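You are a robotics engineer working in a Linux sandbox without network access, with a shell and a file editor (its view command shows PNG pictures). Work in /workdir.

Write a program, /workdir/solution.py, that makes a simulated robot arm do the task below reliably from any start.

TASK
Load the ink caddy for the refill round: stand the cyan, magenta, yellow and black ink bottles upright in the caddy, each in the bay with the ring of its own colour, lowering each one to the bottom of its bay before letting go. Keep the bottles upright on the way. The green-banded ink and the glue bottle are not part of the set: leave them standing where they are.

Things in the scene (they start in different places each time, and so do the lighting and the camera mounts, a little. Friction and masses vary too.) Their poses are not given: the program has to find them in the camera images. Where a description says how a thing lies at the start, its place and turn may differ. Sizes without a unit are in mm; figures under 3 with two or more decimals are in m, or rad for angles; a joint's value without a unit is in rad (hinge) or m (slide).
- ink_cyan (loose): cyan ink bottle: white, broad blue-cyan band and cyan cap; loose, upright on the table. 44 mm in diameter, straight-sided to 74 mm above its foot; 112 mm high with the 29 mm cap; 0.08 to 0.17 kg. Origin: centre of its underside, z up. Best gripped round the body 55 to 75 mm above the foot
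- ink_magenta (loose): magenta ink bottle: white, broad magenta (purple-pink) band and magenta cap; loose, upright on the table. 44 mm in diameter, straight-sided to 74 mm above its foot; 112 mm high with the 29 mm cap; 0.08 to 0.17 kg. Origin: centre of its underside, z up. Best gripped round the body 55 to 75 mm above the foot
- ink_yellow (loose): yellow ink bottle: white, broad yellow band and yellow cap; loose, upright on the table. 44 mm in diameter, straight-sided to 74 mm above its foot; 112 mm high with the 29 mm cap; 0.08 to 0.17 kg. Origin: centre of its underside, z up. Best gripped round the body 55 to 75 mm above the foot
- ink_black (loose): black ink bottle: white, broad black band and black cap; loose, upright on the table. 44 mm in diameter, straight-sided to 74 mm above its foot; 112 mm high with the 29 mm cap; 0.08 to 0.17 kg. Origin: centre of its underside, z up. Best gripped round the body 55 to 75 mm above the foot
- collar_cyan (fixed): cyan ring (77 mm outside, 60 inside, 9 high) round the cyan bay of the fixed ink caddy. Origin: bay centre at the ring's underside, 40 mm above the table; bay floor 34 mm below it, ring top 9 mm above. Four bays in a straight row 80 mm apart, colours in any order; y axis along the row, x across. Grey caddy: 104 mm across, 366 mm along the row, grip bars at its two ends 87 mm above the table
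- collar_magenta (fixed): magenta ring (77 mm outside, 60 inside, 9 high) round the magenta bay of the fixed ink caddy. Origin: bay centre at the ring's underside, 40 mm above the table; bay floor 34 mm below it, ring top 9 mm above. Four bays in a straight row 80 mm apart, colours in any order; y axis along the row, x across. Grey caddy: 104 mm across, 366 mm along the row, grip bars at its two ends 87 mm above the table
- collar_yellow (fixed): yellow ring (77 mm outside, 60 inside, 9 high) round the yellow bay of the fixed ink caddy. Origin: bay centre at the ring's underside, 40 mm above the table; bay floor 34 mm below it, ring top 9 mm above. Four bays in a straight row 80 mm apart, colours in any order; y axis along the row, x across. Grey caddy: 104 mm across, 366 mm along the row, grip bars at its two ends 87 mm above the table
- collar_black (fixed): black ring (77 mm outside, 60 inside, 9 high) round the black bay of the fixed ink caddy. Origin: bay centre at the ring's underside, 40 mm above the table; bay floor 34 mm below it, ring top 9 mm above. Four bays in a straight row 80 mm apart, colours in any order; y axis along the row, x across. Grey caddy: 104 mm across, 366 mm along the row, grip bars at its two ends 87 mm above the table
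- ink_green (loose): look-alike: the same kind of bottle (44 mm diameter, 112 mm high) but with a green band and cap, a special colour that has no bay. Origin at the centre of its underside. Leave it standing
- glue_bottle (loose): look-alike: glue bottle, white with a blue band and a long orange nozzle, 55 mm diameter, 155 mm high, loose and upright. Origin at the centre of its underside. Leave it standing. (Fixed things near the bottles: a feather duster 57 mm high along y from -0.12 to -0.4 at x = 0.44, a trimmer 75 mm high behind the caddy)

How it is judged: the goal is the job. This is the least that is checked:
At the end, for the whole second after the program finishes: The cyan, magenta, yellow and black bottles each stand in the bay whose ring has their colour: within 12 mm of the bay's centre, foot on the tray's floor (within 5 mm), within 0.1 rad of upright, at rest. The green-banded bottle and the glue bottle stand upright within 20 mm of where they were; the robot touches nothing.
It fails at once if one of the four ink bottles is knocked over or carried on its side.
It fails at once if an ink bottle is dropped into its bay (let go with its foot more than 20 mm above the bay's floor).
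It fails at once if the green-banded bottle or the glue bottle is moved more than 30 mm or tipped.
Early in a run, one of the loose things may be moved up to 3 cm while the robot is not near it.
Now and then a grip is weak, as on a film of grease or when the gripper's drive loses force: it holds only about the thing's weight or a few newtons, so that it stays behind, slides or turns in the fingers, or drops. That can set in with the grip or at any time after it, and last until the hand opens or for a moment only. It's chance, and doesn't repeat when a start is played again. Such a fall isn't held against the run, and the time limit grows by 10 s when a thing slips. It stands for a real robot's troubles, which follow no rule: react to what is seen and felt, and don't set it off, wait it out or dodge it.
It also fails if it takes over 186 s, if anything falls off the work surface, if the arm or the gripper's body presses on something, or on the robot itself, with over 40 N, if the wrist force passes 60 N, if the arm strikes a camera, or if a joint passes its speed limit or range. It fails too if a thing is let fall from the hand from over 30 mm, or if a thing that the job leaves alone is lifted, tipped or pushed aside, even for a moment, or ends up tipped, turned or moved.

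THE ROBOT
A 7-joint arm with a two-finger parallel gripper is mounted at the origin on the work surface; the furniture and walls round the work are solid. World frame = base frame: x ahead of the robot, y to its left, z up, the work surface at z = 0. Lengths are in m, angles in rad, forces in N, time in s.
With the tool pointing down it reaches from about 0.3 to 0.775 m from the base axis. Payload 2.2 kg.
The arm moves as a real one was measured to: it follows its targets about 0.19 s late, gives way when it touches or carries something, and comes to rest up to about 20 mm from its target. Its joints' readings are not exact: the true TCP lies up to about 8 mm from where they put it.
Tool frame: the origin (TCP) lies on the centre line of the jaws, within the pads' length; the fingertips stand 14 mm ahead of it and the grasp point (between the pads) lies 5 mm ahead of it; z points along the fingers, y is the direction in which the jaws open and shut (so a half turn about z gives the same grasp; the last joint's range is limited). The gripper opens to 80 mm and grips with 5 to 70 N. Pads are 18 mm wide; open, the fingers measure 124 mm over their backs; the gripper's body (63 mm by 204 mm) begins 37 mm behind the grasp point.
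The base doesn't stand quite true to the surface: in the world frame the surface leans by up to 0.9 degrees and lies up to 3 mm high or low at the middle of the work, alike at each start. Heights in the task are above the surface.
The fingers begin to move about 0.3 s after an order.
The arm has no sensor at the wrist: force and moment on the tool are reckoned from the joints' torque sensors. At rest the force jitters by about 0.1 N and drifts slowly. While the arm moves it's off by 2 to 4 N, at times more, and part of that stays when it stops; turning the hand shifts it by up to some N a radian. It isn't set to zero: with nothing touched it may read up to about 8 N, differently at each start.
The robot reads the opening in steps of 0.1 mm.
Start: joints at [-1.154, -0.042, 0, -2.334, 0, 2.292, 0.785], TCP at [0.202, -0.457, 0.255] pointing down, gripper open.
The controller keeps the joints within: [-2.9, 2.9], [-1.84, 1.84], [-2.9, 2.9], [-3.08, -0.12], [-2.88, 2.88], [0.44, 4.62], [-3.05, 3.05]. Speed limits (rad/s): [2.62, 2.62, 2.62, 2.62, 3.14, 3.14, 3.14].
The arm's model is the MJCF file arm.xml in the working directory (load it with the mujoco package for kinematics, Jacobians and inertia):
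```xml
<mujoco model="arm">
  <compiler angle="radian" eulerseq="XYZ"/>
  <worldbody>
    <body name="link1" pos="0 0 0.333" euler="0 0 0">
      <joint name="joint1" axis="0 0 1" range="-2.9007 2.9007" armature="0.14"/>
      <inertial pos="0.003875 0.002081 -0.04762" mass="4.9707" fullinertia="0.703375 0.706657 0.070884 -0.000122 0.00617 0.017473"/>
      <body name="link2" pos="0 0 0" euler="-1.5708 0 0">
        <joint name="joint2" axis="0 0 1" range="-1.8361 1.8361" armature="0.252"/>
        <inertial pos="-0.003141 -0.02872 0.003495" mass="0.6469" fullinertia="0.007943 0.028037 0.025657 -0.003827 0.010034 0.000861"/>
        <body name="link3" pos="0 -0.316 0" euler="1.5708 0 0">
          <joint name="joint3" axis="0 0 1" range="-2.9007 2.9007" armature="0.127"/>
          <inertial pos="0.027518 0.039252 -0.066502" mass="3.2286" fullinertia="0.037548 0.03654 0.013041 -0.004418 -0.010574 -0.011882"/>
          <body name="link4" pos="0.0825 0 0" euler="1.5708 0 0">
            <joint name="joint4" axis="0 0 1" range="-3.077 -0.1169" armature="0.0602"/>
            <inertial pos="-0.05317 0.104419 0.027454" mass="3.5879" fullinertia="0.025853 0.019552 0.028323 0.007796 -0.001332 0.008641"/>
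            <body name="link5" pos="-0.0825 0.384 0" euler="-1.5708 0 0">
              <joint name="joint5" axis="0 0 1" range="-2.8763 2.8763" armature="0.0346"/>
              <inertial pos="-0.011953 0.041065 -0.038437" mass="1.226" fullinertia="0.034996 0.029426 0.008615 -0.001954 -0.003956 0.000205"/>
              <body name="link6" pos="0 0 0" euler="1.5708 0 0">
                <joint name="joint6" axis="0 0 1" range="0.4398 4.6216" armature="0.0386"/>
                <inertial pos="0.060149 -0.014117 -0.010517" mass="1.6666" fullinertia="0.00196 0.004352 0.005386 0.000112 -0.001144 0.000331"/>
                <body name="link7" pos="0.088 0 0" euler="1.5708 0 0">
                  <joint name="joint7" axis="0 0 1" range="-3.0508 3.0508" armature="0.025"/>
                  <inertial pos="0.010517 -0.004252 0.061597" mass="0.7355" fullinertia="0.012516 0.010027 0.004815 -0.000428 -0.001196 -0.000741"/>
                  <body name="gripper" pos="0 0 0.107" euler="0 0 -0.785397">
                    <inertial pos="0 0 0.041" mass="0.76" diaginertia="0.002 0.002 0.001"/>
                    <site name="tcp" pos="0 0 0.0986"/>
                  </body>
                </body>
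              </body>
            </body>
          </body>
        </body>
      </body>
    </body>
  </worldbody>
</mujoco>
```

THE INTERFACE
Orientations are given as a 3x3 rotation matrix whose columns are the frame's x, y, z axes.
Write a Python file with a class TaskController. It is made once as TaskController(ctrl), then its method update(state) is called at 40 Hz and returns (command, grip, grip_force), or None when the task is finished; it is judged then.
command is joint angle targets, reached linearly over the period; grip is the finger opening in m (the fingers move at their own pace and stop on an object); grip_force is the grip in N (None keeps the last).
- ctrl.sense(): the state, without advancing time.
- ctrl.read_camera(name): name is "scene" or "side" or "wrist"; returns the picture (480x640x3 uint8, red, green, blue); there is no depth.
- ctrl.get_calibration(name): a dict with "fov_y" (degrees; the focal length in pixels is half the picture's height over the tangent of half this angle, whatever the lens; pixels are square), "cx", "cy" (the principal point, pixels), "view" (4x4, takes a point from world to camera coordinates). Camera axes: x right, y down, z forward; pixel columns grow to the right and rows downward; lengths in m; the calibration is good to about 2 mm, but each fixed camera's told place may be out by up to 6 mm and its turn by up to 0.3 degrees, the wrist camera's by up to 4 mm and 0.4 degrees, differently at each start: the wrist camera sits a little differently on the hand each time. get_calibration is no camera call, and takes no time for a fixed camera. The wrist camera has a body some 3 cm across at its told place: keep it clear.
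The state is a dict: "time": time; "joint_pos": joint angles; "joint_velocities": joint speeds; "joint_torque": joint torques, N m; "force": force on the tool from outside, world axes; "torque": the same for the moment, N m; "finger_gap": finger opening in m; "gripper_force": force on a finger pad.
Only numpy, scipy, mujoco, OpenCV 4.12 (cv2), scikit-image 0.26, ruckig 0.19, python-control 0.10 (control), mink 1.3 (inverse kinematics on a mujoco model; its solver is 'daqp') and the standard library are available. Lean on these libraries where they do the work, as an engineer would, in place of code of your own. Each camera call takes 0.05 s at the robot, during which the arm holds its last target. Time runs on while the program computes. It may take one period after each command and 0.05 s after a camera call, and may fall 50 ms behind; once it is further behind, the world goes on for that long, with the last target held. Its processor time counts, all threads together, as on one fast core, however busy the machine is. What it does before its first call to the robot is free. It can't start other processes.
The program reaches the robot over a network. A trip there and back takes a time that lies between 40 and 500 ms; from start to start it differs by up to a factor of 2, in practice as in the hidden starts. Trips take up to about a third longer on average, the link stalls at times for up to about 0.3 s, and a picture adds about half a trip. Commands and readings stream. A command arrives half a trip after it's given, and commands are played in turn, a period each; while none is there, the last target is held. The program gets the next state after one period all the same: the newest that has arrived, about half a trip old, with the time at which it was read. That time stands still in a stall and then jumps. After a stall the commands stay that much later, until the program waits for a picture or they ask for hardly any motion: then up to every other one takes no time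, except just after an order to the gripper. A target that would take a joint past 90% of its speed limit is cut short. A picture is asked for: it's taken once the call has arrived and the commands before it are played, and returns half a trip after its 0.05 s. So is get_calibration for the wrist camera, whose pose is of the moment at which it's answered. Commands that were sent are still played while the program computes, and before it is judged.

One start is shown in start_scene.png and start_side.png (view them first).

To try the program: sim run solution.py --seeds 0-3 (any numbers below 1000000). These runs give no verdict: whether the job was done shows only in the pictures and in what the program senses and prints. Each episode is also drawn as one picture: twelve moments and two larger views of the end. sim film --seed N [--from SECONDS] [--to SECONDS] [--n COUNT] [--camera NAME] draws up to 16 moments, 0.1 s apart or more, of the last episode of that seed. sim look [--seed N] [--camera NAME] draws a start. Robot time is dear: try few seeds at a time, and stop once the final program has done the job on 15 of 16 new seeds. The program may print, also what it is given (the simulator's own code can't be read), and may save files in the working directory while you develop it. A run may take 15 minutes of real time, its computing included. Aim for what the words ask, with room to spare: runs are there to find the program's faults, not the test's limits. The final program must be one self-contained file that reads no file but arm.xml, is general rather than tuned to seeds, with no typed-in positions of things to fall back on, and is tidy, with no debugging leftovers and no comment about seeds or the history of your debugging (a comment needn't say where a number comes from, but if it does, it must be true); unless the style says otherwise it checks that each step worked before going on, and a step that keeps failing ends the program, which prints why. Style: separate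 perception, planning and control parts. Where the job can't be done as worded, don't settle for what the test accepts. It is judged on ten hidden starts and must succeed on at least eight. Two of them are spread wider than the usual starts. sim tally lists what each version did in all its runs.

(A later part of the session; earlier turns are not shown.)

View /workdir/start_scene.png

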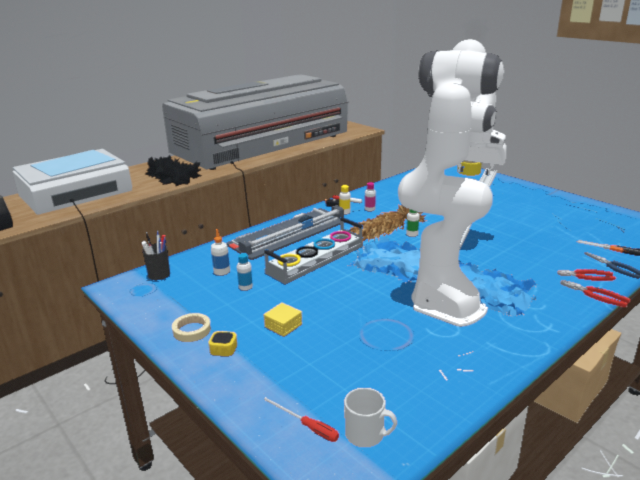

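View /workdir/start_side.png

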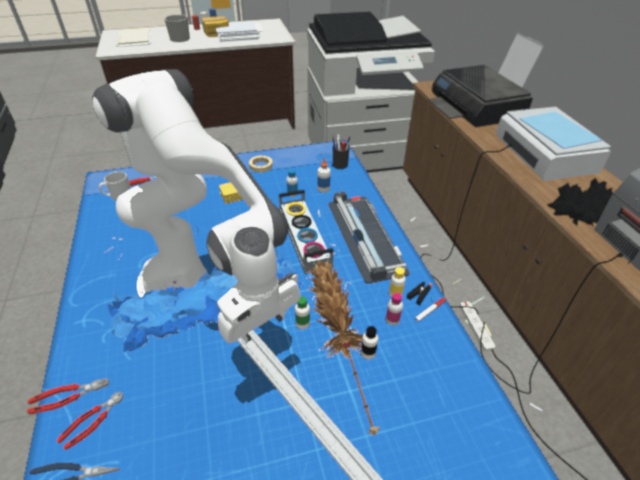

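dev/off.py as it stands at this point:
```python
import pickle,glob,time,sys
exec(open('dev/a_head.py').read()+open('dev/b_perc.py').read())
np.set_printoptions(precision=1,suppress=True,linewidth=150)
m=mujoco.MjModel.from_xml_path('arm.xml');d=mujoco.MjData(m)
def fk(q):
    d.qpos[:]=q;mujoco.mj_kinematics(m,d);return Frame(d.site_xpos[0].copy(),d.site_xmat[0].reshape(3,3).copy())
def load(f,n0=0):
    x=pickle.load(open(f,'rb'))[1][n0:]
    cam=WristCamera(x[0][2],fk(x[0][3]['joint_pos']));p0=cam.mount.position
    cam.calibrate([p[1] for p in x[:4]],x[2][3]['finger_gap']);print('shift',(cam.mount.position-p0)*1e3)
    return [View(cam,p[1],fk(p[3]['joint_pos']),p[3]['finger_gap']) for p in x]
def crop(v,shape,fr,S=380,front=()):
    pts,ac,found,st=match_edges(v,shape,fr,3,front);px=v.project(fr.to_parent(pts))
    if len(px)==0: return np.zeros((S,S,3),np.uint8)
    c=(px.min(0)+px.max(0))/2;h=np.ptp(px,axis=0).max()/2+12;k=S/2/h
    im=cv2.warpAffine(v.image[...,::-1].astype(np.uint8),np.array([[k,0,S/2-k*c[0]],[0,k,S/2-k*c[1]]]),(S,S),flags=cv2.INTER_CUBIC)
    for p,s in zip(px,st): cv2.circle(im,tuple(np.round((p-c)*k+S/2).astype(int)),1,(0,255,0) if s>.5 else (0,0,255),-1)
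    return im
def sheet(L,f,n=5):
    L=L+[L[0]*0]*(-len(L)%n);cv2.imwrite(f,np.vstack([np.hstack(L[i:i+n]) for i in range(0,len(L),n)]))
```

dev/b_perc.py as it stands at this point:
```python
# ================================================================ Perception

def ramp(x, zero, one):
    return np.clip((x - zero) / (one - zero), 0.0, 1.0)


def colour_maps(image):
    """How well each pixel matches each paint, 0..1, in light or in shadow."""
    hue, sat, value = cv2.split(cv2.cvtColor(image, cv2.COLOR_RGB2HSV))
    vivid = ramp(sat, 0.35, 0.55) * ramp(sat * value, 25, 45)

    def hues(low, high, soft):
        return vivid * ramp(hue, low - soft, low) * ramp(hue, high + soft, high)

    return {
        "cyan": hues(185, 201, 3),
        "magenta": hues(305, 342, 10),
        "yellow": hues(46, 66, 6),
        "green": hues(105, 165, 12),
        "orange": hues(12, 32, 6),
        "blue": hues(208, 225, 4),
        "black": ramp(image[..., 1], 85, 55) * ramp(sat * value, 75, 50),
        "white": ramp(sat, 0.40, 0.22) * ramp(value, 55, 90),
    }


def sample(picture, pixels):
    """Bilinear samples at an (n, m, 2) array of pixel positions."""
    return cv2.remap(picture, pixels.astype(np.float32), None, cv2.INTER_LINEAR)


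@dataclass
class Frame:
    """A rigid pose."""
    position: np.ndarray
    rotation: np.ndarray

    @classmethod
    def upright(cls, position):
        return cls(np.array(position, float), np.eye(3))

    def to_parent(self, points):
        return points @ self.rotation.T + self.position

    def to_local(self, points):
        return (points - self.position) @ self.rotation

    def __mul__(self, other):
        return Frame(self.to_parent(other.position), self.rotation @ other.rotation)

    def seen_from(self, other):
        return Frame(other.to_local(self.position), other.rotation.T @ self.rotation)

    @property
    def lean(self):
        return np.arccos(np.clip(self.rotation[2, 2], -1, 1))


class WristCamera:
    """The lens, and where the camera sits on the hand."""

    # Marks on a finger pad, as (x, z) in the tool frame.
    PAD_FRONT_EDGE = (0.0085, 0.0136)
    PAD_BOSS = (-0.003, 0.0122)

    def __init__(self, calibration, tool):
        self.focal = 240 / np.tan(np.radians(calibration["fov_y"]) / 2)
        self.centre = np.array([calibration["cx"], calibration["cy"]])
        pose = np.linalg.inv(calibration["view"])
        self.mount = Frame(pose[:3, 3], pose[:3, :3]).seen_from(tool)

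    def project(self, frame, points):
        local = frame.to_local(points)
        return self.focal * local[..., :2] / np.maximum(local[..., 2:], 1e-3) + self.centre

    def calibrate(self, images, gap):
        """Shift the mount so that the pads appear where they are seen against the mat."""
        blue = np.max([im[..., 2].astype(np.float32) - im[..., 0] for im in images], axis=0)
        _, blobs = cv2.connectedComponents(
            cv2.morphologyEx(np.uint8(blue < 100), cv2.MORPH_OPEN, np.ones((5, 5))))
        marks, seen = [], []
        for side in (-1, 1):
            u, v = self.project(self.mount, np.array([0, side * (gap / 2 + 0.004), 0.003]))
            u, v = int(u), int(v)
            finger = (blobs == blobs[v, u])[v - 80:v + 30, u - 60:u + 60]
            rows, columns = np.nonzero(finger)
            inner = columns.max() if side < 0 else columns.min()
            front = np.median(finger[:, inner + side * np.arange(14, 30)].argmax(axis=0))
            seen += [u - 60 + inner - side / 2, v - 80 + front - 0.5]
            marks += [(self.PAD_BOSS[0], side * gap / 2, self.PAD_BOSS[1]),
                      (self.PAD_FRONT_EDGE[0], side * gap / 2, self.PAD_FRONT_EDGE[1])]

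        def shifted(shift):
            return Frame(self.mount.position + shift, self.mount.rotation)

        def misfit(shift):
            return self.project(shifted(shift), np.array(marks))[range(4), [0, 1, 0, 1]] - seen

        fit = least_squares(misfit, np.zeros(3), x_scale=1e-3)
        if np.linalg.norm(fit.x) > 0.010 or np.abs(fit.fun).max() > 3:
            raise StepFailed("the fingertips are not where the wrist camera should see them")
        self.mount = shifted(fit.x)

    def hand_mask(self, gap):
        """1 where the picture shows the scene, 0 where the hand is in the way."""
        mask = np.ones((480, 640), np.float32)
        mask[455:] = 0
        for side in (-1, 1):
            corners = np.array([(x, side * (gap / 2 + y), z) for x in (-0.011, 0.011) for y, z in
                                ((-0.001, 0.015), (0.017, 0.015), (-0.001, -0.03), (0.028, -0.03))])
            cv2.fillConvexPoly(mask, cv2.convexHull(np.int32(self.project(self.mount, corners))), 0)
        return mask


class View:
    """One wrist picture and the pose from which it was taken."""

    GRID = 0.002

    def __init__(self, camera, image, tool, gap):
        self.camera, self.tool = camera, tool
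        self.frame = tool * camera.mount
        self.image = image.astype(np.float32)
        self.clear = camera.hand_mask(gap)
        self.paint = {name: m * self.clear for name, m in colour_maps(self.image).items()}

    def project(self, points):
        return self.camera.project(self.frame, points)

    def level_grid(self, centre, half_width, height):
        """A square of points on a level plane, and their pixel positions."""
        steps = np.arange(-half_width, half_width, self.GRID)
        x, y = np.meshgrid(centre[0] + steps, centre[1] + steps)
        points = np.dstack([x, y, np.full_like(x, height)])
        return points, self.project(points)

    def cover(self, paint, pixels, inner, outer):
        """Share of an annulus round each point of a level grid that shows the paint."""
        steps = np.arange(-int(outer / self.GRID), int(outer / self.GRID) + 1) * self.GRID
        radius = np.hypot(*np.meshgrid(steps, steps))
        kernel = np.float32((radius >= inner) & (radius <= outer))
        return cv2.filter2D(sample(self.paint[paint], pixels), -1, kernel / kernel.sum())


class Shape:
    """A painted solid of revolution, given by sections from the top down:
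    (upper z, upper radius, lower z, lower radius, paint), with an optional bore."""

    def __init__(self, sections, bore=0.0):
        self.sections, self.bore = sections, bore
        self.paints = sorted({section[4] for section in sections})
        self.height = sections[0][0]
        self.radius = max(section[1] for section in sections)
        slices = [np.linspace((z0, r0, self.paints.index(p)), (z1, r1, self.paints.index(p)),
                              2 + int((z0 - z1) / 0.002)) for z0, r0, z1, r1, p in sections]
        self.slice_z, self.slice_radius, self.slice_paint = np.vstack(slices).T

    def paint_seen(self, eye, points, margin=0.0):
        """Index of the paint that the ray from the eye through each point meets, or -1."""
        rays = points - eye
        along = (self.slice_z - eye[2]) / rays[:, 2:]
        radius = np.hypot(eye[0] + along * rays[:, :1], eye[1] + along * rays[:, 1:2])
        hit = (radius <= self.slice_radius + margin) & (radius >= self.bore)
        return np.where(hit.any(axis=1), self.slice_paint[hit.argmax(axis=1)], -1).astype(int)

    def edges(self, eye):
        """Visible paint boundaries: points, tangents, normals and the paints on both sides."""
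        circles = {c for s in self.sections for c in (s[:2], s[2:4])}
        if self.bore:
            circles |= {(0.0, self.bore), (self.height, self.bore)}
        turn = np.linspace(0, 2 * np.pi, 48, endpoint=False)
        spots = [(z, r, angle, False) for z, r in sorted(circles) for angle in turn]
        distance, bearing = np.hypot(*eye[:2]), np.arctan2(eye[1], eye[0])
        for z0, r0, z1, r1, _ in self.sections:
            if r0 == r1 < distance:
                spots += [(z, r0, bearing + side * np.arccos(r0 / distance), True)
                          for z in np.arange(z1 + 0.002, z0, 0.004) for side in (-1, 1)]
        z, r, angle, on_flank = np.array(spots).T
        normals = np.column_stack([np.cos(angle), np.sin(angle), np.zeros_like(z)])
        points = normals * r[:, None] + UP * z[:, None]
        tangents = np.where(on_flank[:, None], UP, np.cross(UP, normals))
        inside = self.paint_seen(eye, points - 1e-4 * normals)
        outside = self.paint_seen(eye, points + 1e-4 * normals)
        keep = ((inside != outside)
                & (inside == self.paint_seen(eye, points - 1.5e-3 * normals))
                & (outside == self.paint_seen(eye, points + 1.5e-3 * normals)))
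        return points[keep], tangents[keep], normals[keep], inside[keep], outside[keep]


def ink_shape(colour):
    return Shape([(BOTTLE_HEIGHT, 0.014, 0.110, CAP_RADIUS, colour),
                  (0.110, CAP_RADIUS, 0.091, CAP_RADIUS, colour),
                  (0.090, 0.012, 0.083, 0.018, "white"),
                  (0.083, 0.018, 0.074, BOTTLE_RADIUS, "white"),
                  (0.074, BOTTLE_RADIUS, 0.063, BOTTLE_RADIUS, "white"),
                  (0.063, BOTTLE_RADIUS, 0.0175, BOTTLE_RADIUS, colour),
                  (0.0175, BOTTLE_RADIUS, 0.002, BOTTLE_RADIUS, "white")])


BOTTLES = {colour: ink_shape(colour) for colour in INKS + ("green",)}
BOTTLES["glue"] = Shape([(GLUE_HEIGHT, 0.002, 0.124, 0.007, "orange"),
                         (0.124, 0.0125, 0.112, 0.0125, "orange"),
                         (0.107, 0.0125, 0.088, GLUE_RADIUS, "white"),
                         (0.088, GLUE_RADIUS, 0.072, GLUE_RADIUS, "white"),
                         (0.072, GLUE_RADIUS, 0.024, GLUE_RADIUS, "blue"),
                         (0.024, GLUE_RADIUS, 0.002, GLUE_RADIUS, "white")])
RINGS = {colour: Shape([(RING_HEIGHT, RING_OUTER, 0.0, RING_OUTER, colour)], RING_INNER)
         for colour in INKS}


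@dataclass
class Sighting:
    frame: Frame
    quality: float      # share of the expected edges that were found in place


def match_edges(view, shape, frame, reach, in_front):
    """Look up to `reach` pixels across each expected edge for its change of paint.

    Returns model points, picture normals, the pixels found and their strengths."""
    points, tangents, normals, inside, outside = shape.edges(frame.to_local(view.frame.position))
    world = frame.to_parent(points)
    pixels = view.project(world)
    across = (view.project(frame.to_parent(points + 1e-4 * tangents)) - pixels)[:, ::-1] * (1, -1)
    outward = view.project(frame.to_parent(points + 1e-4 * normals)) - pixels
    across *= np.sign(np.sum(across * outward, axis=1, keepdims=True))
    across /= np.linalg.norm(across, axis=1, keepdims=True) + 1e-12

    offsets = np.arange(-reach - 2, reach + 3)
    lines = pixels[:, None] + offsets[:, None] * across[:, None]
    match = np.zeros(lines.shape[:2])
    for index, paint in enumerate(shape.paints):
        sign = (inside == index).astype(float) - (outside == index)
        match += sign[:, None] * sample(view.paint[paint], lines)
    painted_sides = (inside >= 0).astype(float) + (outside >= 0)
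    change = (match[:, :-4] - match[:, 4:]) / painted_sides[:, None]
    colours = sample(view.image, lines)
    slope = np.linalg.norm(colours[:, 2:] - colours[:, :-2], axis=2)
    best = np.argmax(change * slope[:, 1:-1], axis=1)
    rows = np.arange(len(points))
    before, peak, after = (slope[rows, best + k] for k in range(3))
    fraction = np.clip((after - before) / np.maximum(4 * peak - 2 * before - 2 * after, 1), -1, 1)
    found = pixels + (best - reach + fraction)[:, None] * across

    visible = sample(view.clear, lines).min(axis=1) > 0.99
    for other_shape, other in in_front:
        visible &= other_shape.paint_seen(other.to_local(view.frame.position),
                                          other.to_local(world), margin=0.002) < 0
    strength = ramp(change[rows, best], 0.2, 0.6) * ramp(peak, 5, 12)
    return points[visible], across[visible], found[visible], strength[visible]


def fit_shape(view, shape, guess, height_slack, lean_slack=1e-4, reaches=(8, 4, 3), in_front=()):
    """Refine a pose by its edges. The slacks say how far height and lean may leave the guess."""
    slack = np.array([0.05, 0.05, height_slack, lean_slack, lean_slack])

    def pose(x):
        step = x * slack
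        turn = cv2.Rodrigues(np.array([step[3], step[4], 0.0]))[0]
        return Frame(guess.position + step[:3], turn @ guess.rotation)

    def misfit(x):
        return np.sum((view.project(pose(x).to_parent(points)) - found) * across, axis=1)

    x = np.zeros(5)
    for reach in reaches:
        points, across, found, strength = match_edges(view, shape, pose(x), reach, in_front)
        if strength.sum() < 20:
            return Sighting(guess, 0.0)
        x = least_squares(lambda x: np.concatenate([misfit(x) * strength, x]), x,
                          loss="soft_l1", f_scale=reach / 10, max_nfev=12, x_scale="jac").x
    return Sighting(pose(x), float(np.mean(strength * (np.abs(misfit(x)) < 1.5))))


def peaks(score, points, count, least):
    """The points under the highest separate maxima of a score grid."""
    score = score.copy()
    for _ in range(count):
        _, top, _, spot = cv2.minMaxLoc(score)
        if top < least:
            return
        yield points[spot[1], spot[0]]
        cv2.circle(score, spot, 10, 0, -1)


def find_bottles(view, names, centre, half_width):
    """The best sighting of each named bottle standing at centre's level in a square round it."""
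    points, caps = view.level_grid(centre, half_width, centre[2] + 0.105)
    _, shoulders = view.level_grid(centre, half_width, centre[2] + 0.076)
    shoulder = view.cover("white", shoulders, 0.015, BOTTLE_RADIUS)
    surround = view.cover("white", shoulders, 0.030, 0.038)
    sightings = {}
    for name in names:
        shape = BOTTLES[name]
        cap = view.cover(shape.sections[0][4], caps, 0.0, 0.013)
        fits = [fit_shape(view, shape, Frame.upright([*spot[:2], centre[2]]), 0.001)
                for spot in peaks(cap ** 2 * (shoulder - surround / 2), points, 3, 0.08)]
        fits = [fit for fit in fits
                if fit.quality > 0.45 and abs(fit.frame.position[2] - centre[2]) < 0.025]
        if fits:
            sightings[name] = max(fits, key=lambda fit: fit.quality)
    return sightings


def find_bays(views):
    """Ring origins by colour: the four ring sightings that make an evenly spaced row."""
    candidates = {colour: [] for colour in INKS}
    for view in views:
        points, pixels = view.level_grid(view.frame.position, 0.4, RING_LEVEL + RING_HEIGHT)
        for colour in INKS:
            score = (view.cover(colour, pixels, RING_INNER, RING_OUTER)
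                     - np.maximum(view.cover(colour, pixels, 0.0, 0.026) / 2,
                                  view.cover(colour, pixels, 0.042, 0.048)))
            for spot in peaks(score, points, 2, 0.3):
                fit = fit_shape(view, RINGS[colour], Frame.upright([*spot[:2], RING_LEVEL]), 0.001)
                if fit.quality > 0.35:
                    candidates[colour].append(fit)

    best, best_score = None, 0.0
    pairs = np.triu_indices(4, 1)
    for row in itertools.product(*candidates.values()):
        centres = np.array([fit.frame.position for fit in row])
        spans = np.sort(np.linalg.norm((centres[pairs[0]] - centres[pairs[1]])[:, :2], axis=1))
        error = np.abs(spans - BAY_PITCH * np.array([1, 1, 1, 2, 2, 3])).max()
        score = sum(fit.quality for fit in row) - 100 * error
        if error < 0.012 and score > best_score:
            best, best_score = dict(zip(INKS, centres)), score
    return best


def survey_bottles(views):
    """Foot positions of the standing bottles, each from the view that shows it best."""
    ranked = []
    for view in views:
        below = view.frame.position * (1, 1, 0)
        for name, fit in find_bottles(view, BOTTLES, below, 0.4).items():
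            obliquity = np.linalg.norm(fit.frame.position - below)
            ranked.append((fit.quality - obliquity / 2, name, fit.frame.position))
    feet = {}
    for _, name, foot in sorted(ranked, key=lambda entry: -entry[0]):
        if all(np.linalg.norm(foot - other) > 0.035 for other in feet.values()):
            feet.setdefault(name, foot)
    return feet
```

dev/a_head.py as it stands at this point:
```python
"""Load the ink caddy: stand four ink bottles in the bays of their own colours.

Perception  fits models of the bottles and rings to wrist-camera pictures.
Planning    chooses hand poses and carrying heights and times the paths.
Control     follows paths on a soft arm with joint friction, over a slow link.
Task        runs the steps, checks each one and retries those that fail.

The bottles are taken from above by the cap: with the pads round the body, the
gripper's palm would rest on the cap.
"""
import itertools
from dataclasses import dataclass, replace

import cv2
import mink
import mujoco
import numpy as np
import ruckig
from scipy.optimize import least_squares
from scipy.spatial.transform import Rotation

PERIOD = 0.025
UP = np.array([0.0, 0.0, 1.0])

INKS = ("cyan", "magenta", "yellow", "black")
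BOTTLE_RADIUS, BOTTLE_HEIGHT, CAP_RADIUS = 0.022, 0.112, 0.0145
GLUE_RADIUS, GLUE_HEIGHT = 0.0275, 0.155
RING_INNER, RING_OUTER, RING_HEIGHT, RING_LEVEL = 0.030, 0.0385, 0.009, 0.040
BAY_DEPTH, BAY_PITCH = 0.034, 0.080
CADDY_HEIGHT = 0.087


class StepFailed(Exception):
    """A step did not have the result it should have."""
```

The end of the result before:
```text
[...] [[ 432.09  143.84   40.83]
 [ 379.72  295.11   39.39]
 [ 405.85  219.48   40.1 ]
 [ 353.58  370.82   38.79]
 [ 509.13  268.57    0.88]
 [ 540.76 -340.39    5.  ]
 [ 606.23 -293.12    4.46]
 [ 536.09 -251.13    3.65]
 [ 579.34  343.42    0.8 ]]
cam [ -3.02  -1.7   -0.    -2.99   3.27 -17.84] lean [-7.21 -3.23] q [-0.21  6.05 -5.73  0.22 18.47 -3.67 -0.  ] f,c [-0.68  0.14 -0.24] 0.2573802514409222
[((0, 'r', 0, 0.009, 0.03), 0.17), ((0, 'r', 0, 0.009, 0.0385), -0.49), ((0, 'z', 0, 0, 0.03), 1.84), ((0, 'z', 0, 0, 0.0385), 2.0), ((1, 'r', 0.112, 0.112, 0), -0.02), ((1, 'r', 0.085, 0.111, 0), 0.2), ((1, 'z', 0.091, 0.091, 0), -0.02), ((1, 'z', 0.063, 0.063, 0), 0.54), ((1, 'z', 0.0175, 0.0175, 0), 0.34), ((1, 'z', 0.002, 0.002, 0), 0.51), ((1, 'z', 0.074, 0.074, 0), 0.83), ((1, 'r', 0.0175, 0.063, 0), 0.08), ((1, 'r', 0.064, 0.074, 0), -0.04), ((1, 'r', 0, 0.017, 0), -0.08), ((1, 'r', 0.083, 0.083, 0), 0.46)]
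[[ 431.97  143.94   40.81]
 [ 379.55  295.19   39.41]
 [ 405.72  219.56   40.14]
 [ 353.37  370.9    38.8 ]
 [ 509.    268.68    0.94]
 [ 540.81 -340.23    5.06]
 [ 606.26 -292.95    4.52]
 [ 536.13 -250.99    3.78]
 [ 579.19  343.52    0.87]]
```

```bash
cd /workdir; python3 - <<'E'
s=open('dev/b_perc.py').read()
s=s.replace("(0.0085, 0.0136)","(0.0057, 0.0136)").replace("PAD_BOSS = (-0.003, 0.0122)","PAD_BOSS = (-0.003, 0.013)")
s=s.replace("0.063, BOTTLE","0.0635, BOTTLE").replace("0.0175, BOTTLE","0.018, BOTTLE").replace("0.074, BOTTLE","0.0745, BOTTLE").replace("0.083, 0.018","0.083, 0.0185").replace("0.002, BOTTLE","0.0025, BOTTLE")
s=s.replace("{(0.0, self.bore), (self.height","{(self.slice_z[-1], self.bore), (self.height").replace("RING_OUTER, 0.0, RING_OUTER","RING_OUTER, 0.002, RING_OUTER")
open('dev/b_perc.py','w').write(s)
s=open('dev/a_head.py').read().replace("0.030, 0.0385","0.030, 0.038").replace("0.0145","0.0147");open('dev/a_head.py','w').write(s)
E
cat > dev/c_plan.py <<'E'
# ================================================================== Planning

GRASP_AHEAD = 0.005         # grasp point ahead of the TCP
GRASP_HEIGHT = 0.102        # middle of the cap, above the foot
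OPEN_GAP = 0.058
FREE_HEIGHT = 0.205         # TCP height at which the empty hand clears every bottle
WRIST_REACH = 0.695         # shoulder to wrist, with the elbow still bent
JOINT_SPEEDS = np.array([2.62] * 4 + [3.14] * 3)

# Speed and acceleration limits of (radius, bearing, height, twist, pitch).
BRISK = ([0.35, 1.0, 0.30, 1.6, 0.8], [0.8, 2.0, 0.8, 3.5, 2.0])
CARRY = ([0.25, 0.6, 0.22, 1.2, 0.5], [0.6, 1.2, 0.6, 2.5, 1.5])
CAREFUL = ([0.05, 0.1, 0.05, 0.8, 0.3], [0.25, 0.5, 0.25, 2.0, 1.0])
CREEP = ([0.02, 0.04, 0.025, 0.3, 0.2], [0.2, 0.4, 0.2, 1.0, 1.0])


def wrap(angle):
    return (angle + np.pi) % (2 * np.pi) - np.pi


def bearing_of(point):
    return np.arctan2(point[1], point[0])


@dataclass
class HandPose:
    """TCP pose, fingers down. Yaw is the camera's side; pitch swings the fingers towards it."""
    position: np.ndarray
    yaw: float
    pitch: float = 0.0

    @classmethod
    def of(cls, frame):
        x_axis = frame.rotation[:, 0]
        return cls(frame.position, bearing_of(x_axis), np.arcsin(x_axis[2]))

    @classmethod
    def from_polar(cls, radius, bearing, height, twist, pitch):
        position = np.array([radius * np.cos(bearing), radius * np.sin(bearing), height])
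        return cls(position, bearing + twist, pitch)

    @property
    def polar(self):
        bearing = bearing_of(self.position)
        return np.array([np.hypot(*self.position[:2]), bearing, self.position[2],
                         wrap(self.yaw - bearing), self.pitch])

    @property
    def frame(self):
        turn = Rotation.from_euler("ZYX", [self.yaw, -self.pitch, np.pi])
        return Frame(self.position, turn.as_matrix())

    @property
    def reachable(self):
        flange = self.frame.to_parent(np.array([0, 0, -0.2056]))
        return np.hypot(np.hypot(*flange[:2]) - 0.086, flange[2] - 0.333) < WRIST_REACH

    def raised(self, rise):
        return replace(self, position=self.position + rise * UP)

    def at_height(self, height):
        return self.raised(height - self.position[2])

    def bringing(self, tool_point, target):
        """The pose of this orientation that puts a point of the tool frame on the target."""
        return replace(self, position=target - self.frame.rotation @ tool_point)


def survey_poses(second_look):
    """Poses from which the camera looks straight down on the work area."""
    if second_look:
        return [HandPose.from_polar(0.45, b, 0.42, 0.0, 0.36) for b in (0.9, 0.35, -0.3, -0.95)]
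    return [HandPose.from_polar(0.51, b, 0.45, 0.0, 0.32) for b in (-0.65, 0.0, 0.6)]


def hand_clearance(pose, neighbours):
    """Least level distance from the lowered hand to the bottles that reach up to it."""
    fingers, palm, camera = (0, 0.012, OPEN_GAP / 2 + 0.024), (0, 0.032, 0.102), (0.065, 0.035, 0.03)
    least = np.inf
    for name, foot in neighbours.items():
        x, y, _ = pose.frame.to_local(foot + BOTTLES[name].height * UP)
        parts = [(fingers, CAP_RADIUS)] + ([(palm, 0.008), (camera, 0.0)] if name == "glue" else [])
        for (centre, half_x, half_y), radius in parts:
            beyond = np.array([abs(x - centre) - half_x, abs(y) - half_y])
            distance = np.linalg.norm(np.maximum(beyond, 0)) + min(beyond.max(), 0)
            least = min(least, distance - radius)
    return least


def choose_hand_pose(foot, neighbours, pitches=(0.0, 0.12, 0.24, 0.36), yaw=None):
    """A reachable pose round the cap of a bottle at `foot`, well clear of its neighbours
    and, where that leaves a choice, near the given yaw."""
    bearing = bearing_of(foot)
    liked = 0.0 if yaw is None else wrap(yaw - bearing)
    options = []
    for pitch, twist in itertools.product(pitches, [liked, *np.linspace(-1.8, 1.8, 25)]):
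        pose = HandPose(foot, bearing + twist, pitch)
        pose = pose.bringing(GRASP_AHEAD * UP, foot + GRASP_HEIGHT * UP)
        if pose.reachable and pose.raised(GLUE_HEIGHT + 0.025).reachable:
            clearance = hand_clearance(pose, neighbours)
            if clearance > 0.004:
                cost = 0.4 * abs(twist - liked) + 4 * pitch - 100 * min(clearance, 0.03)
                options.append((cost, pose))
    if not options:
        raise StepFailed("no hand pose is within reach and clear of the other bottles")
    return min(options, key=lambda option: option[0])[1]


def carrying_height(start, goal, neighbours):
    """The lowest TCP height at which a held bottle clears everything on its way."""
    track = np.array([HandPose.from_polar(*p).position[:2]
                      for p in np.linspace(start.polar, goal.polar, 60)])
    tops = [foot[2] + BOTTLES[name].height for name, foot in neighbours.items()
            if np.linalg.norm(track - foot[:2], axis=1).min()
            < BOTTLES[name].radius + BOTTLE_RADIUS + 0.05]
    return max([CADDY_HEIGHT, *tops]) + 0.025 + GRASP_HEIGHT + GRASP_AHEAD


def arch(start, goal, height):
    """Waypoints up to at least the height, across, and on to the goal."""
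    return [start.at_height(max(height, start.position[2])),
            goal.at_height(max(height, goal.position[2])), goal]


def timed_path(waypoints, pace):
    """Hand poses, one a period, along jerk-limited legs between the waypoints."""
    poses = []
    for start, goal in zip(waypoints, waypoints[1:]):
        leg, trajectory = ruckig.InputParameter(5), ruckig.Trajectory(5)
        leg.current_position, leg.target_position = start.polar.round(6), goal.polar.round(6)
        leg.max_velocity, leg.max_acceleration = pace
        leg.max_jerk = 10 * np.array(pace[1])
        leg.synchronization = ruckig.Synchronization.Phase
        ruckig.Ruckig(5).calculate(leg, trajectory)
        poses += [HandPose.from_polar(*trajectory.at_time(t)[0])
                  for t in np.arange(0, trajectory.duration, PERIOD)]
    return poses + [waypoints[-1]] * max(1, 8 - len(poses))


class Kinematics:
    """Forward and inverse kinematics of the arm."""

    def __init__(self):
        self.model = mujoco.MjModel.from_xml_path("arm.xml")
        self.configuration = mink.Configuration(self.model)
        self.hand = mink.FrameTask("tcp", "site", position_cost=1.0, orientation_cost=0.3)
        self.elbow_up = mink.PostureTask(self.model, cost=[0, 0, 0.05, 0, 0, 0, 0])
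        self.elbow_up.set_target(np.zeros(7))
        self.limits = [mink.ConfigurationLimit(self.model, min_distance_from_limits=0.06)]

    def tool(self, joints):
        self.configuration.update(joints)
        site = self.configuration.data.site("tcp")
        return Frame(site.xpos.copy(), site.xmat.reshape(3, 3).copy())

    def jacobian(self, joints):
        self.configuration.update(joints)
        jacobian = np.zeros((6, 7))
        mujoco.mj_jacSite(self.model, self.configuration.data, jacobian[:3], jacobian[3:],
                          self.model.site("tcp").id)
        return jacobian

    def solve(self, pose, joints):
        self.configuration.update(joints)
        self.hand.set_target(mink.SE3.from_rotation_and_translation(
            mink.SO3.from_matrix(pose.frame.rotation), pose.position))
        for _ in range(2):
            step = mink.solve_ik(self.configuration, [self.hand, self.elbow_up], 1.0, "daqp",
                                 damping=1e-5, limits=self.limits)
            self.configuration.integrate_inplace(step, 1.0)
        return self.configuration.q

    def joint_path(self, joints, waypoints, pace):
        """Joint angles, one set a period, from the present ones through the waypoints."""
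        path = [joints]
        for pose in timed_path([HandPose.of(self.tool(joints)), *waypoints], pace):
            path.append(self.solve(pose, path[-1]))
        if np.linalg.norm(self.tool(path[-1]).position - waypoints[-1].position) > 0.003:
            raise StepFailed("a planned pose is out of reach")
        path = np.array(path[1:])
        ticks = np.arange(len(path))
        path += np.outer(ramp(ticks, min(12, ticks[-1]), 0), joints - path[0])
        haste = np.max(np.abs(np.diff(path, axis=0)) / (0.6 * JOINT_SPEEDS * PERIOD))
        slowed = np.linspace(0, ticks[-1], int(np.ceil(len(path) * max(haste, 1.0))))
        return np.column_stack([np.interp(slowed, ticks, angles) for angles in path.T])


E
cat > dev/d_ctrl.py <<'E'
# =================================================================== Control

class Arm:
    """Moves the arm and the gripper. Methods that take time are generators of commands.

    The arm acts like a damped spring between its target and its joints, with dry
    friction in the joints. Targets are offset by the stretch that this spring needs."""

    JOINT_STIFFNESS = np.diag([40.0, 30, 50, 25, 35, 25, 10])
    TOOL_STIFFNESS = np.diag([400.0] * 3 + [15] * 3)
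    JOINT_DAMPING = np.diag([4.0, 6, 5, 5, 3, 2, 1])
    TOOL_DAMPING = np.diag([37.0] * 3 + [2] * 3)
    FRICTION = np.array([0.55, 0.85, 0.45, 0.85, 0.68, 0.78, 0.38])
    TORQUE_BIAS = np.array([-0.05, -1.65, 0.1, 0.55, 0.17, 0.0, 0.06])
    BOTTLE_WEIGHT = 1.2
    GRIP_FORCE = 40.0

    def __init__(self, ctrl, kinematics):
        self.ctrl, self.kinematics = ctrl, kinematics
        self.state = ctrl.sense()
        self.target = self.joints
        self.opening = 0.08
        self.loaded = False
        self.trim = np.zeros(7)     # torque that the model misses near the present pose

    @property
    def joints(self):
        return np.array(self.state["joint_pos"])

    @property
    def tool(self):
        return self.kinematics.tool(self.joints)

    @property
    def pose(self):
        return HandPose.of(self.tool)

    @property
    def gap(self):
        return self.state["finger_gap"]

    def hold(self, seconds=PERIOD, watch=None):
        for _ in range(round(seconds / PERIOD)):
            yield self.target, self.opening, self.GRIP_FORCE
            if watch:
                watch()

    def until_steady(self, reading, tolerance, watch=None):
        """Wait for all commands to be played, then for a reading to stop changing."""
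        self.ctrl.get_calibration("wrist")      # answered after the commands before it
        self.state = self.ctrl.sense()
        since, value = self.state["time"], reading()
        deadline = since + 1.5
        while self.state["time"] < min(since + 0.07, deadline):
            yield from self.hold(watch=watch)
            if np.max(np.abs(reading() - value)) > tolerance:
                since, value = self.state["time"], reading()

    def come_to_rest(self, watch=None):
        yield from self.hold(0.1, watch)
        yield from self.until_steady(lambda: self.joints, 5e-4, watch)

    def stiffness(self, jacobian):
        return self.JOINT_STIFFNESS + jacobian.T @ self.TOOL_STIFFNESS @ jacobian

    def move(self, waypoints, pace, watch=None, force_limit=22.0, pressing=False):
        """Pass through the waypoints and stop. `watch` is called each period and may raise."""
        path = self.kinematics.joint_path(self.joints, waypoints, pace)
        resting_force = self.state["force"][2]

        def guard():
            if self.state["force"][2] - resting_force > force_limit:
                self.target = self.joints
                raise StepFailed("the hand met something on its way")
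            if watch:
                watch()

        low, high = self.kinematics.model.jnt_range.T
        sliding = np.zeros(7)
        for joints, speed in zip(path, np.diff(path, axis=0, append=path[-1:]) / PERIOD):
            jacobian = self.kinematics.jacobian(joints)
            sliding = np.clip(sliding + speed * PERIOD / 0.001, -1, 1)
            self.trim *= np.exp(-np.abs(speed[:6]).max() * PERIOD / 0.3)
            damping = self.JOINT_DAMPING + jacobian.T @ self.TOOL_DAMPING @ jacobian
            torque = (0.8 * damping @ speed + self.FRICTION * sliding + self.TORQUE_BIAS
                      + self.trim + self.loaded * self.BOTTLE_WEIGHT * jacobian[2])
            stretch = np.linalg.solve(self.stiffness(jacobian), torque)
            self.target = np.clip(joints + stretch, low + 0.02, high - 0.02)
            yield from self.hold(watch=guard)
        yield from self.come_to_rest(guard)
        if not pressing:
            missing = self.stiffness(jacobian) @ (path[-1] - self.joints)
            self.trim = np.clip(self.trim + 0.8 * missing, -1.2, 1.2)

    def settle(self, pose, tolerance, watch=None):
        """Correct what friction has left of the error; fail if it stays far too large."""
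        def error():
            return np.linalg.norm(self.tool.position - pose.position)

        for _ in range(3):
            if error() < tolerance:
                return
            yield from self.move([pose], CAREFUL, watch, force_limit=10.0)
        if error() > tolerance + 0.0025:
            raise StepFailed(f"the hand stays {error() * 1000:.0f} mm from its place")

    def grip(self, opening):
        self.opening = opening
        yield from self.hold(0.55)
        yield from self.until_steady(lambda: self.gap, 3e-4)

    def photograph(self):
        """A wrist picture, with the tool pose and the finger gap at the time."""
        image = self.ctrl.read_camera("wrist")
        self.state = self.ctrl.sense()
        return image, self.tool, self.gap


E
cat > dev/e_task.py <<'E'
# ====================================================================== Task

class TaskController:
    ATTEMPTS = 4
    HOVER = 0.014       # foot above the ring while lining up

    def __init__(self, ctrl):
        self.arm = Arm(ctrl, Kinematics())
        self.camera = WristCamera(ctrl.get_calibration("wrist"), self.arm.tool)
        self.feet = {}          # where each bottle was last seen standing
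        self.bays = None        # ring origins by colour
        self.held = None        # the held bottle's frame, seen from the tool
        self.script = self.run()

    def update(self, state):
        self.arm.state = state
        return next(self.script, None)

    def report(self, text):
        print(f"[{self.arm.state['time']:5.1f} s] {text}")

    def run(self):
        try:
            yield from self.survey(BOTTLES)
            for colour in sorted(INKS, key=lambda ink: -self.feet[ink][1]):
                yield from self.load(colour)
            self.report("done: all four bottles were seen standing in their bays")
        except StepFailed as failure:
            self.report(f"stopped, job not done: {failure}")

    def load(self, colour):
        for _ in range(self.ATTEMPTS):
            try:
                bottle = yield from self.visit(colour)
                if not self.in_bay(colour, bottle):
                    yield from self.pick(colour)
                    yield from self.place(colour)
                    bottle = self.measure_standing(self.look(), colour)
                if self.in_bay(colour, bottle):
                    offset = np.linalg.norm((bottle.position - self.bays[colour])[:2])
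                    self.report(f"{colour} stands in its bay, {offset * 1000:.1f} mm off centre")
                    return
                raise StepFailed("the bottle does not stand properly in its bay")
            except StepFailed as failure:
                self.report(f"{colour}: {failure}")
                yield from self.recover(colour)
        raise StepFailed(f"the {colour} bottle was not loaded in {self.ATTEMPTS} attempts")

    # ---- looking

    def look(self):
        return View(self.camera, *self.arm.photograph())

    def neighbours(self, colour):
        return {name: foot for name, foot in self.feet.items() if name != colour}

    def bay_floor(self, colour):
        return self.bays[colour] - BAY_DEPTH * UP

    def in_bay(self, colour, bottle):
        offset = bottle.position - self.bay_floor(colour)
        return np.hypot(*offset[:2]) < 0.010 and abs(offset[2]) < 0.007 and bottle.lean < 0.08

    def survey(self, wanted):
        """Find the bottles from above; the first time, also the camera's mount and the bays."""
        views = []
        for second_look in (False, True):
            shots = []
            for pose in survey_poses(second_look):
                yield from self.arm.move([pose], BRISK)
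                shots.append(self.arm.photograph())
            if not views and not self.bays:
                self.camera.calibrate([shot[0] for shot in shots], self.arm.gap)
            views += [View(self.camera, *shot) for shot in shots]
            self.bays = self.bays or find_bays(views)
            feet = survey_bottles(views)
            self.feet.update(feet)
            missing = [name for name in wanted if name not in feet]
            if self.bays and not missing:
                return
        if not self.bays:
            raise StepFailed("the caddy's four rings were not found")
        if set(missing) & set(INKS):
            raise StepFailed(f"not found standing anywhere: {', '.join(missing)}")
        self.report(f"not seen in the work area: {', '.join(missing)}")

    def update_neighbours(self, view, colour):
        """Follow the bottles near the hand, in case one has been moved."""
        for name, foot in self.neighbours(colour).items():
            if np.linalg.norm((foot - view.tool.position)[:2]) < 0.18:
                for fit in find_bottles(view, [name], foot, 0.06).values():
                    self.feet[name] = fit.frame.position

    def measure_standing(self, view, colour):
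        """The frame of a bottle that stands near where it was last seen."""
        rough = find_bottles(view, [colour], self.feet[colour], 0.08).get(colour)
        fit = rough and fit_shape(view, BOTTLES[colour], rough.frame, 0.01, 0.01)
        if not fit or fit.quality < 0.55:
            raise StepFailed("the bottle is not seen where it should stand")
        self.feet[colour] = fit.frame.position
        return fit.frame

    def measure_held(self, view, colour):
        """Update the bottle's place in the fingers; returns how far it has slid down."""
        expected = view.tool * self.held
        for slide in (0.0, 0.007, 0.014):
            guess = Frame(expected.position - slide * UP, expected.rotation)
            fit = fit_shape(view, BOTTLES[colour], guess, 0.01, 0.02, reaches=(14, 8, 4, 3))
            if fit.quality > 0.6:
                self.held = fit.frame.seen_from(view.tool)
                return expected.position[2] - fit.frame.position[2]
        raise StepFailed("the bottle is not seen in the fingers")

    def measure_bay(self, view, colour):
        in_front = [(BOTTLES[colour], view.tool * self.held)]
        in_front += [(BOTTLES[name], Frame.upright(foot))
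                     for name, foot in self.neighbours(colour).items()]
        fit = fit_shape(view, RINGS[colour], Frame.upright(self.bays[colour]), 0.003, 0.005,
                        reaches=(20, 10, 4, 3), in_front=in_front)
        if fit.quality < 0.5 or np.linalg.norm(fit.frame.position - self.bays[colour]) > 0.025:
            raise StepFailed("the ring is not seen under the bottle")
        self.bays[colour] = fit.frame.position

    # ---- handling

    def watch_grip(self):
        if self.arm.gap < 2 * CAP_RADIUS - 0.004:
            raise StepFailed("the bottle slipped out of the fingers")

    def visit(self, colour):
        """Look at a bottle and its neighbours from just above them."""
        above = choose_hand_pose(self.feet[colour], self.neighbours(colour)).at_height(FREE_HEIGHT)
        self.arm.opening = OPEN_GAP
        yield from self.arm.move(arch(self.arm.pose, above, FREE_HEIGHT), BRISK)
        view = self.look()
        self.update_neighbours(view, colour)
        try:
            return self.measure_standing(view, colour)
        except StepFailed:
            del self.feet[colour]
            raise

    def pick(self, colour):
        arm = self.arm
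        grasp = choose_hand_pose(self.feet[colour], self.neighbours(colour), yaw=arm.pose.yaw)
        yield from arm.move([grasp.at_height(FREE_HEIGHT), grasp.raised(0.034)], CARRY)
        bottle = self.measure_standing(self.look(), colour)
        grasp = grasp.bringing(GRASP_AHEAD * UP, bottle.to_parent(GRASP_HEIGHT * UP))
        yield from arm.move([grasp.raised(0.026), grasp], CAREFUL, force_limit=10.0)
        yield from arm.settle(grasp, 0.0018)

        yield from arm.grip(0.0)
        if abs(arm.gap - 2 * CAP_RADIUS) > 0.003:
            raise StepFailed(f"the fingers closed to {arm.gap * 1000:.1f} mm, not on the cap")
        self.held = bottle.seen_from(arm.tool)
        arm.loaded = True
        yield from arm.move([arm.pose.raised(0.012)], CAREFUL, self.watch_grip)
        slide = self.measure_held(self.look(), colour)
        if slide > 0.004:
            raise StepFailed(f"the bottle slid {slide * 1000:.0f} mm in the fingers when lifted")

    def place(self, colour):
        arm = self.arm
        pitches = [arm.pose.pitch]

        def hovering(yaw):
            pose = choose_hand_pose(self.bay_floor(colour), self.neighbours(colour), pitches, yaw)
            return pose.bringing(self.held.position,
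                                 self.bays[colour] + (RING_HEIGHT + self.HOVER) * UP)

        hover = hovering(None)
        yield from self.carry(colour, hover.raised(0.012))
        for _ in range(4):
            view = self.look()
            self.measure_held(view, colour)
            self.measure_bay(view, colour)
            self.update_neighbours(view, colour)
            hover = hovering(hover.yaw)
            offset = (view.tool * self.held).position - self.bays[colour]
            if np.hypot(*offset[:2]) < 0.004 and abs(wrap(hover.yaw - arm.pose.yaw)) < 0.05:
                break
            yield from arm.move([hover], CAREFUL, self.watch_grip, force_limit=10.0)
        else:
            raise StepFailed("the bottle would not line up with its bay")
        yield from self.set_down(self.bay_floor(colour), [hover])
        self.feet[colour] = self.bay_floor(colour)
        yield from self.let_go()

    def carry(self, colour, goal):
        start = self.arm.pose
        height = carrying_height(start, goal, self.neighbours(colour))
        yield from self.arm.move(arch(start, goal, height), CARRY, self.watch_grip)

    def set_down(self, spot, via=()):
        """Lower the held bottle onto a spot until the surface there holds the hand back."""
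        arm = self.arm
        seated = arm.pose.bringing(self.held.position, spot)
        yield from arm.move([*via, seated.raised(0.005)], CAREFUL, self.watch_grip, force_limit=10.0)
        for depth in (0.007, 0.012, 0.017):
            pressed = seated.raised(-depth)
            yield from arm.move([pressed], CREEP, self.watch_grip, pressing=True)
            if arm.tool.position[2] - pressed.position[2] > 0.004:
                break
        else:
            raise StepFailed("the bottle found no floor")
        if arm.tool.position[2] - seated.position[2] > 0.008:
            raise StepFailed("the bottle stopped short of the floor")

    def let_go(self):
        arm = self.arm
        self.held, arm.loaded, arm.opening = None, False, OPEN_GAP
        yield from arm.move([arm.pose], CREEP, pressing=True)
        yield from arm.grip(OPEN_GAP)
        if arm.gap < OPEN_GAP - 0.005:
            raise StepFailed("the fingers do not open")
        yield from arm.move([arm.pose.at_height(max(FREE_HEIGHT, arm.pose.position[2]))], CARRY)

    def recover(self, colour):
        """End up with an empty hand above the bottles, knowing where this one stands."""
        arm = self.arm
        yield from arm.come_to_rest()
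        if self.held:
            try:
                self.watch_grip()
                home = self.feet[colour]
                if np.linalg.norm(((arm.tool * self.held).position - home)[:2]) > 0.015:
                    pose = choose_hand_pose(home, self.neighbours(colour), [arm.pose.pitch])
                    yield from self.carry(colour, pose.bringing(self.held.position, home + 0.025 * UP))
                yield from self.set_down(home)
            except StepFailed:
                if arm.gap > 2 * CAP_RADIUS - 0.004:
                    raise
                del self.feet[colour]
        yield from self.let_go()
        if colour not in self.feet:
            yield from self.survey([colour])
E
cat > dev/z_log.py <<'E'


import pickle as _pk, time as _tm
np.set_printoptions(precision=1,suppress=True,linewidth=170)
_L=dict(log=[],pics=[],txt=[])
def _say(*a): _L['txt'].append(' '.join(str(x) for x in a))
_mv=Arm.move
def _move(s,w,*a,**k):
    t=s.state['time'];F=s.state['force']
    yield from _mv(s,w,*a,**k)
    _say(f"{t:.1f}-{s.state['time']:.1f} move",w[-1].position*1e3,'err',(s.tool.position-w[-1].position)*1e3,Rotation.from_matrix(s.tool.rotation@w[-1].frame.rotation.T).as_rotvec()*1e3,'dF',s.state['force']-F,f"gap {s.gap*1e3:.1f} {s.state['gripper_force']:.1f} tw {w[-1].polar[3]:.2f} p {w[-1].pitch:.2f}")
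Arm.move=_move
_ph=Arm.photograph
def _photo(s):
    r=_ph(s);_L['pics'].append((s.state['time'],cv2.imencode('.png',r[0])[1] if 0 else r[0],s.joints,r[2]));return r
Arm.photograph=_photo
_fs=fit_shape
def fit_shape(view,shape,guess,hs,*a,**k):
    r=_fs(view,shape,guess,hs,*a,**k)
    if a: _say('    fit pic',len(_L['pics'])-1,'ring' if shape.bore else 'bottle',shape.sections[0][4],r.frame.position*1e3,'d',(r.frame.position-guess.position)*1e3,'lean',r.frame.rotation[:2,2]*1e3,f'q {r.quality:.2f}','cap in tool',view.tool.to_local(r.frame.to_parent(GRASP_HEIGHT*UP))*1e3)
    return r
_TC=TaskController
class TaskController(_TC):
    def report(s,t): _say(t);super().report(t)
    def update(s,st):
        r=None
        try:
            r=super().update(st)
            if r: _L['log'].append((dict(st),r[0],r[1],s.held is not None))
            return r
        finally:
            if r is None:
                _L['cam']=(s.camera.focal,s.camera.centre,s.camera.mount.position,s.camera.mount.rotation)
                n='dev/runs/r%d'%(_tm.time()*1000%1e9);_pk.dump(_L,open(n+'.pkl','wb'));open(n+'.txt','w').write('\n'.join(_L['txt'])+'\n');print(n,s.camera.mount.position*1e3)
E
cat > dev/mk.sh <<'E'
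cd /workdir; cat dev/[a-e]_*.py > solution.py; cat solution.py dev/z_log.py > dev/logged.py
E
mkdir -p dev/runs; sh dev/mk.sh; python3 - <<'E'
from solution import *
import time
k=Kinematics();q=np.array([-1.154,-0.042,0,-2.334,0,2.292,.785])
for p in survey_poses(False)+survey_poses(True)+[choose_hand_pose(np.array(f),{}) for f in ([.64,.46,0],[.68,.47,0],[.28,-.15,0],[.6,.3,0])]:
    t=time.time();P=k.joint_path(q,[p],BRISK);q=P[-1];print(len(P),q.round(2),round(time.time()-t,3),p.pitch)
print(len(k.joint_path(q,[HandPose.of(k.tool(q))],CREEP)))
E
```

```text
47 [-0.65 -0.34  0.   -2.23 -0.    2.21  0.79] 0.01 0.32
51 [-0.   -0.34  0.   -2.23 -0.    2.21  0.79] 0.009 0.32
50 [ 0.6  -0.34  0.   -2.23 -0.    2.21  0.79] 0.009 0.32
37 [ 0.9  -0.54  0.   -2.49 -0.    2.31  0.79] 0.007 0.36
48 [ 0.35 -0.54 -0.   -2.49 -0.    2.31  0.79] 0.009 0.36
51 [-0.3  -0.54 -0.   -2.49 -0.    2.31  0.79] 0.009 0.36
51 [-0.95 -0.54 -0.   -2.49 -0.    2.31  0.79] 0.009 0.36
88 [ 0.62  0.92  0.   -1.33 -0.    2.48  0.79] 0.015 0.24
25 [ 0.6   1.02 -0.   -1.19 -0.    2.57  0.79] 0.005 0.36
81 [-0.49 -0.13 -0.   -2.98 -0.    2.85  0.79] 0.014 0.0
64 [ 0.46  0.66  0.   -1.72 -0.    2.38  0.79] 0.011 0.0
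8
```

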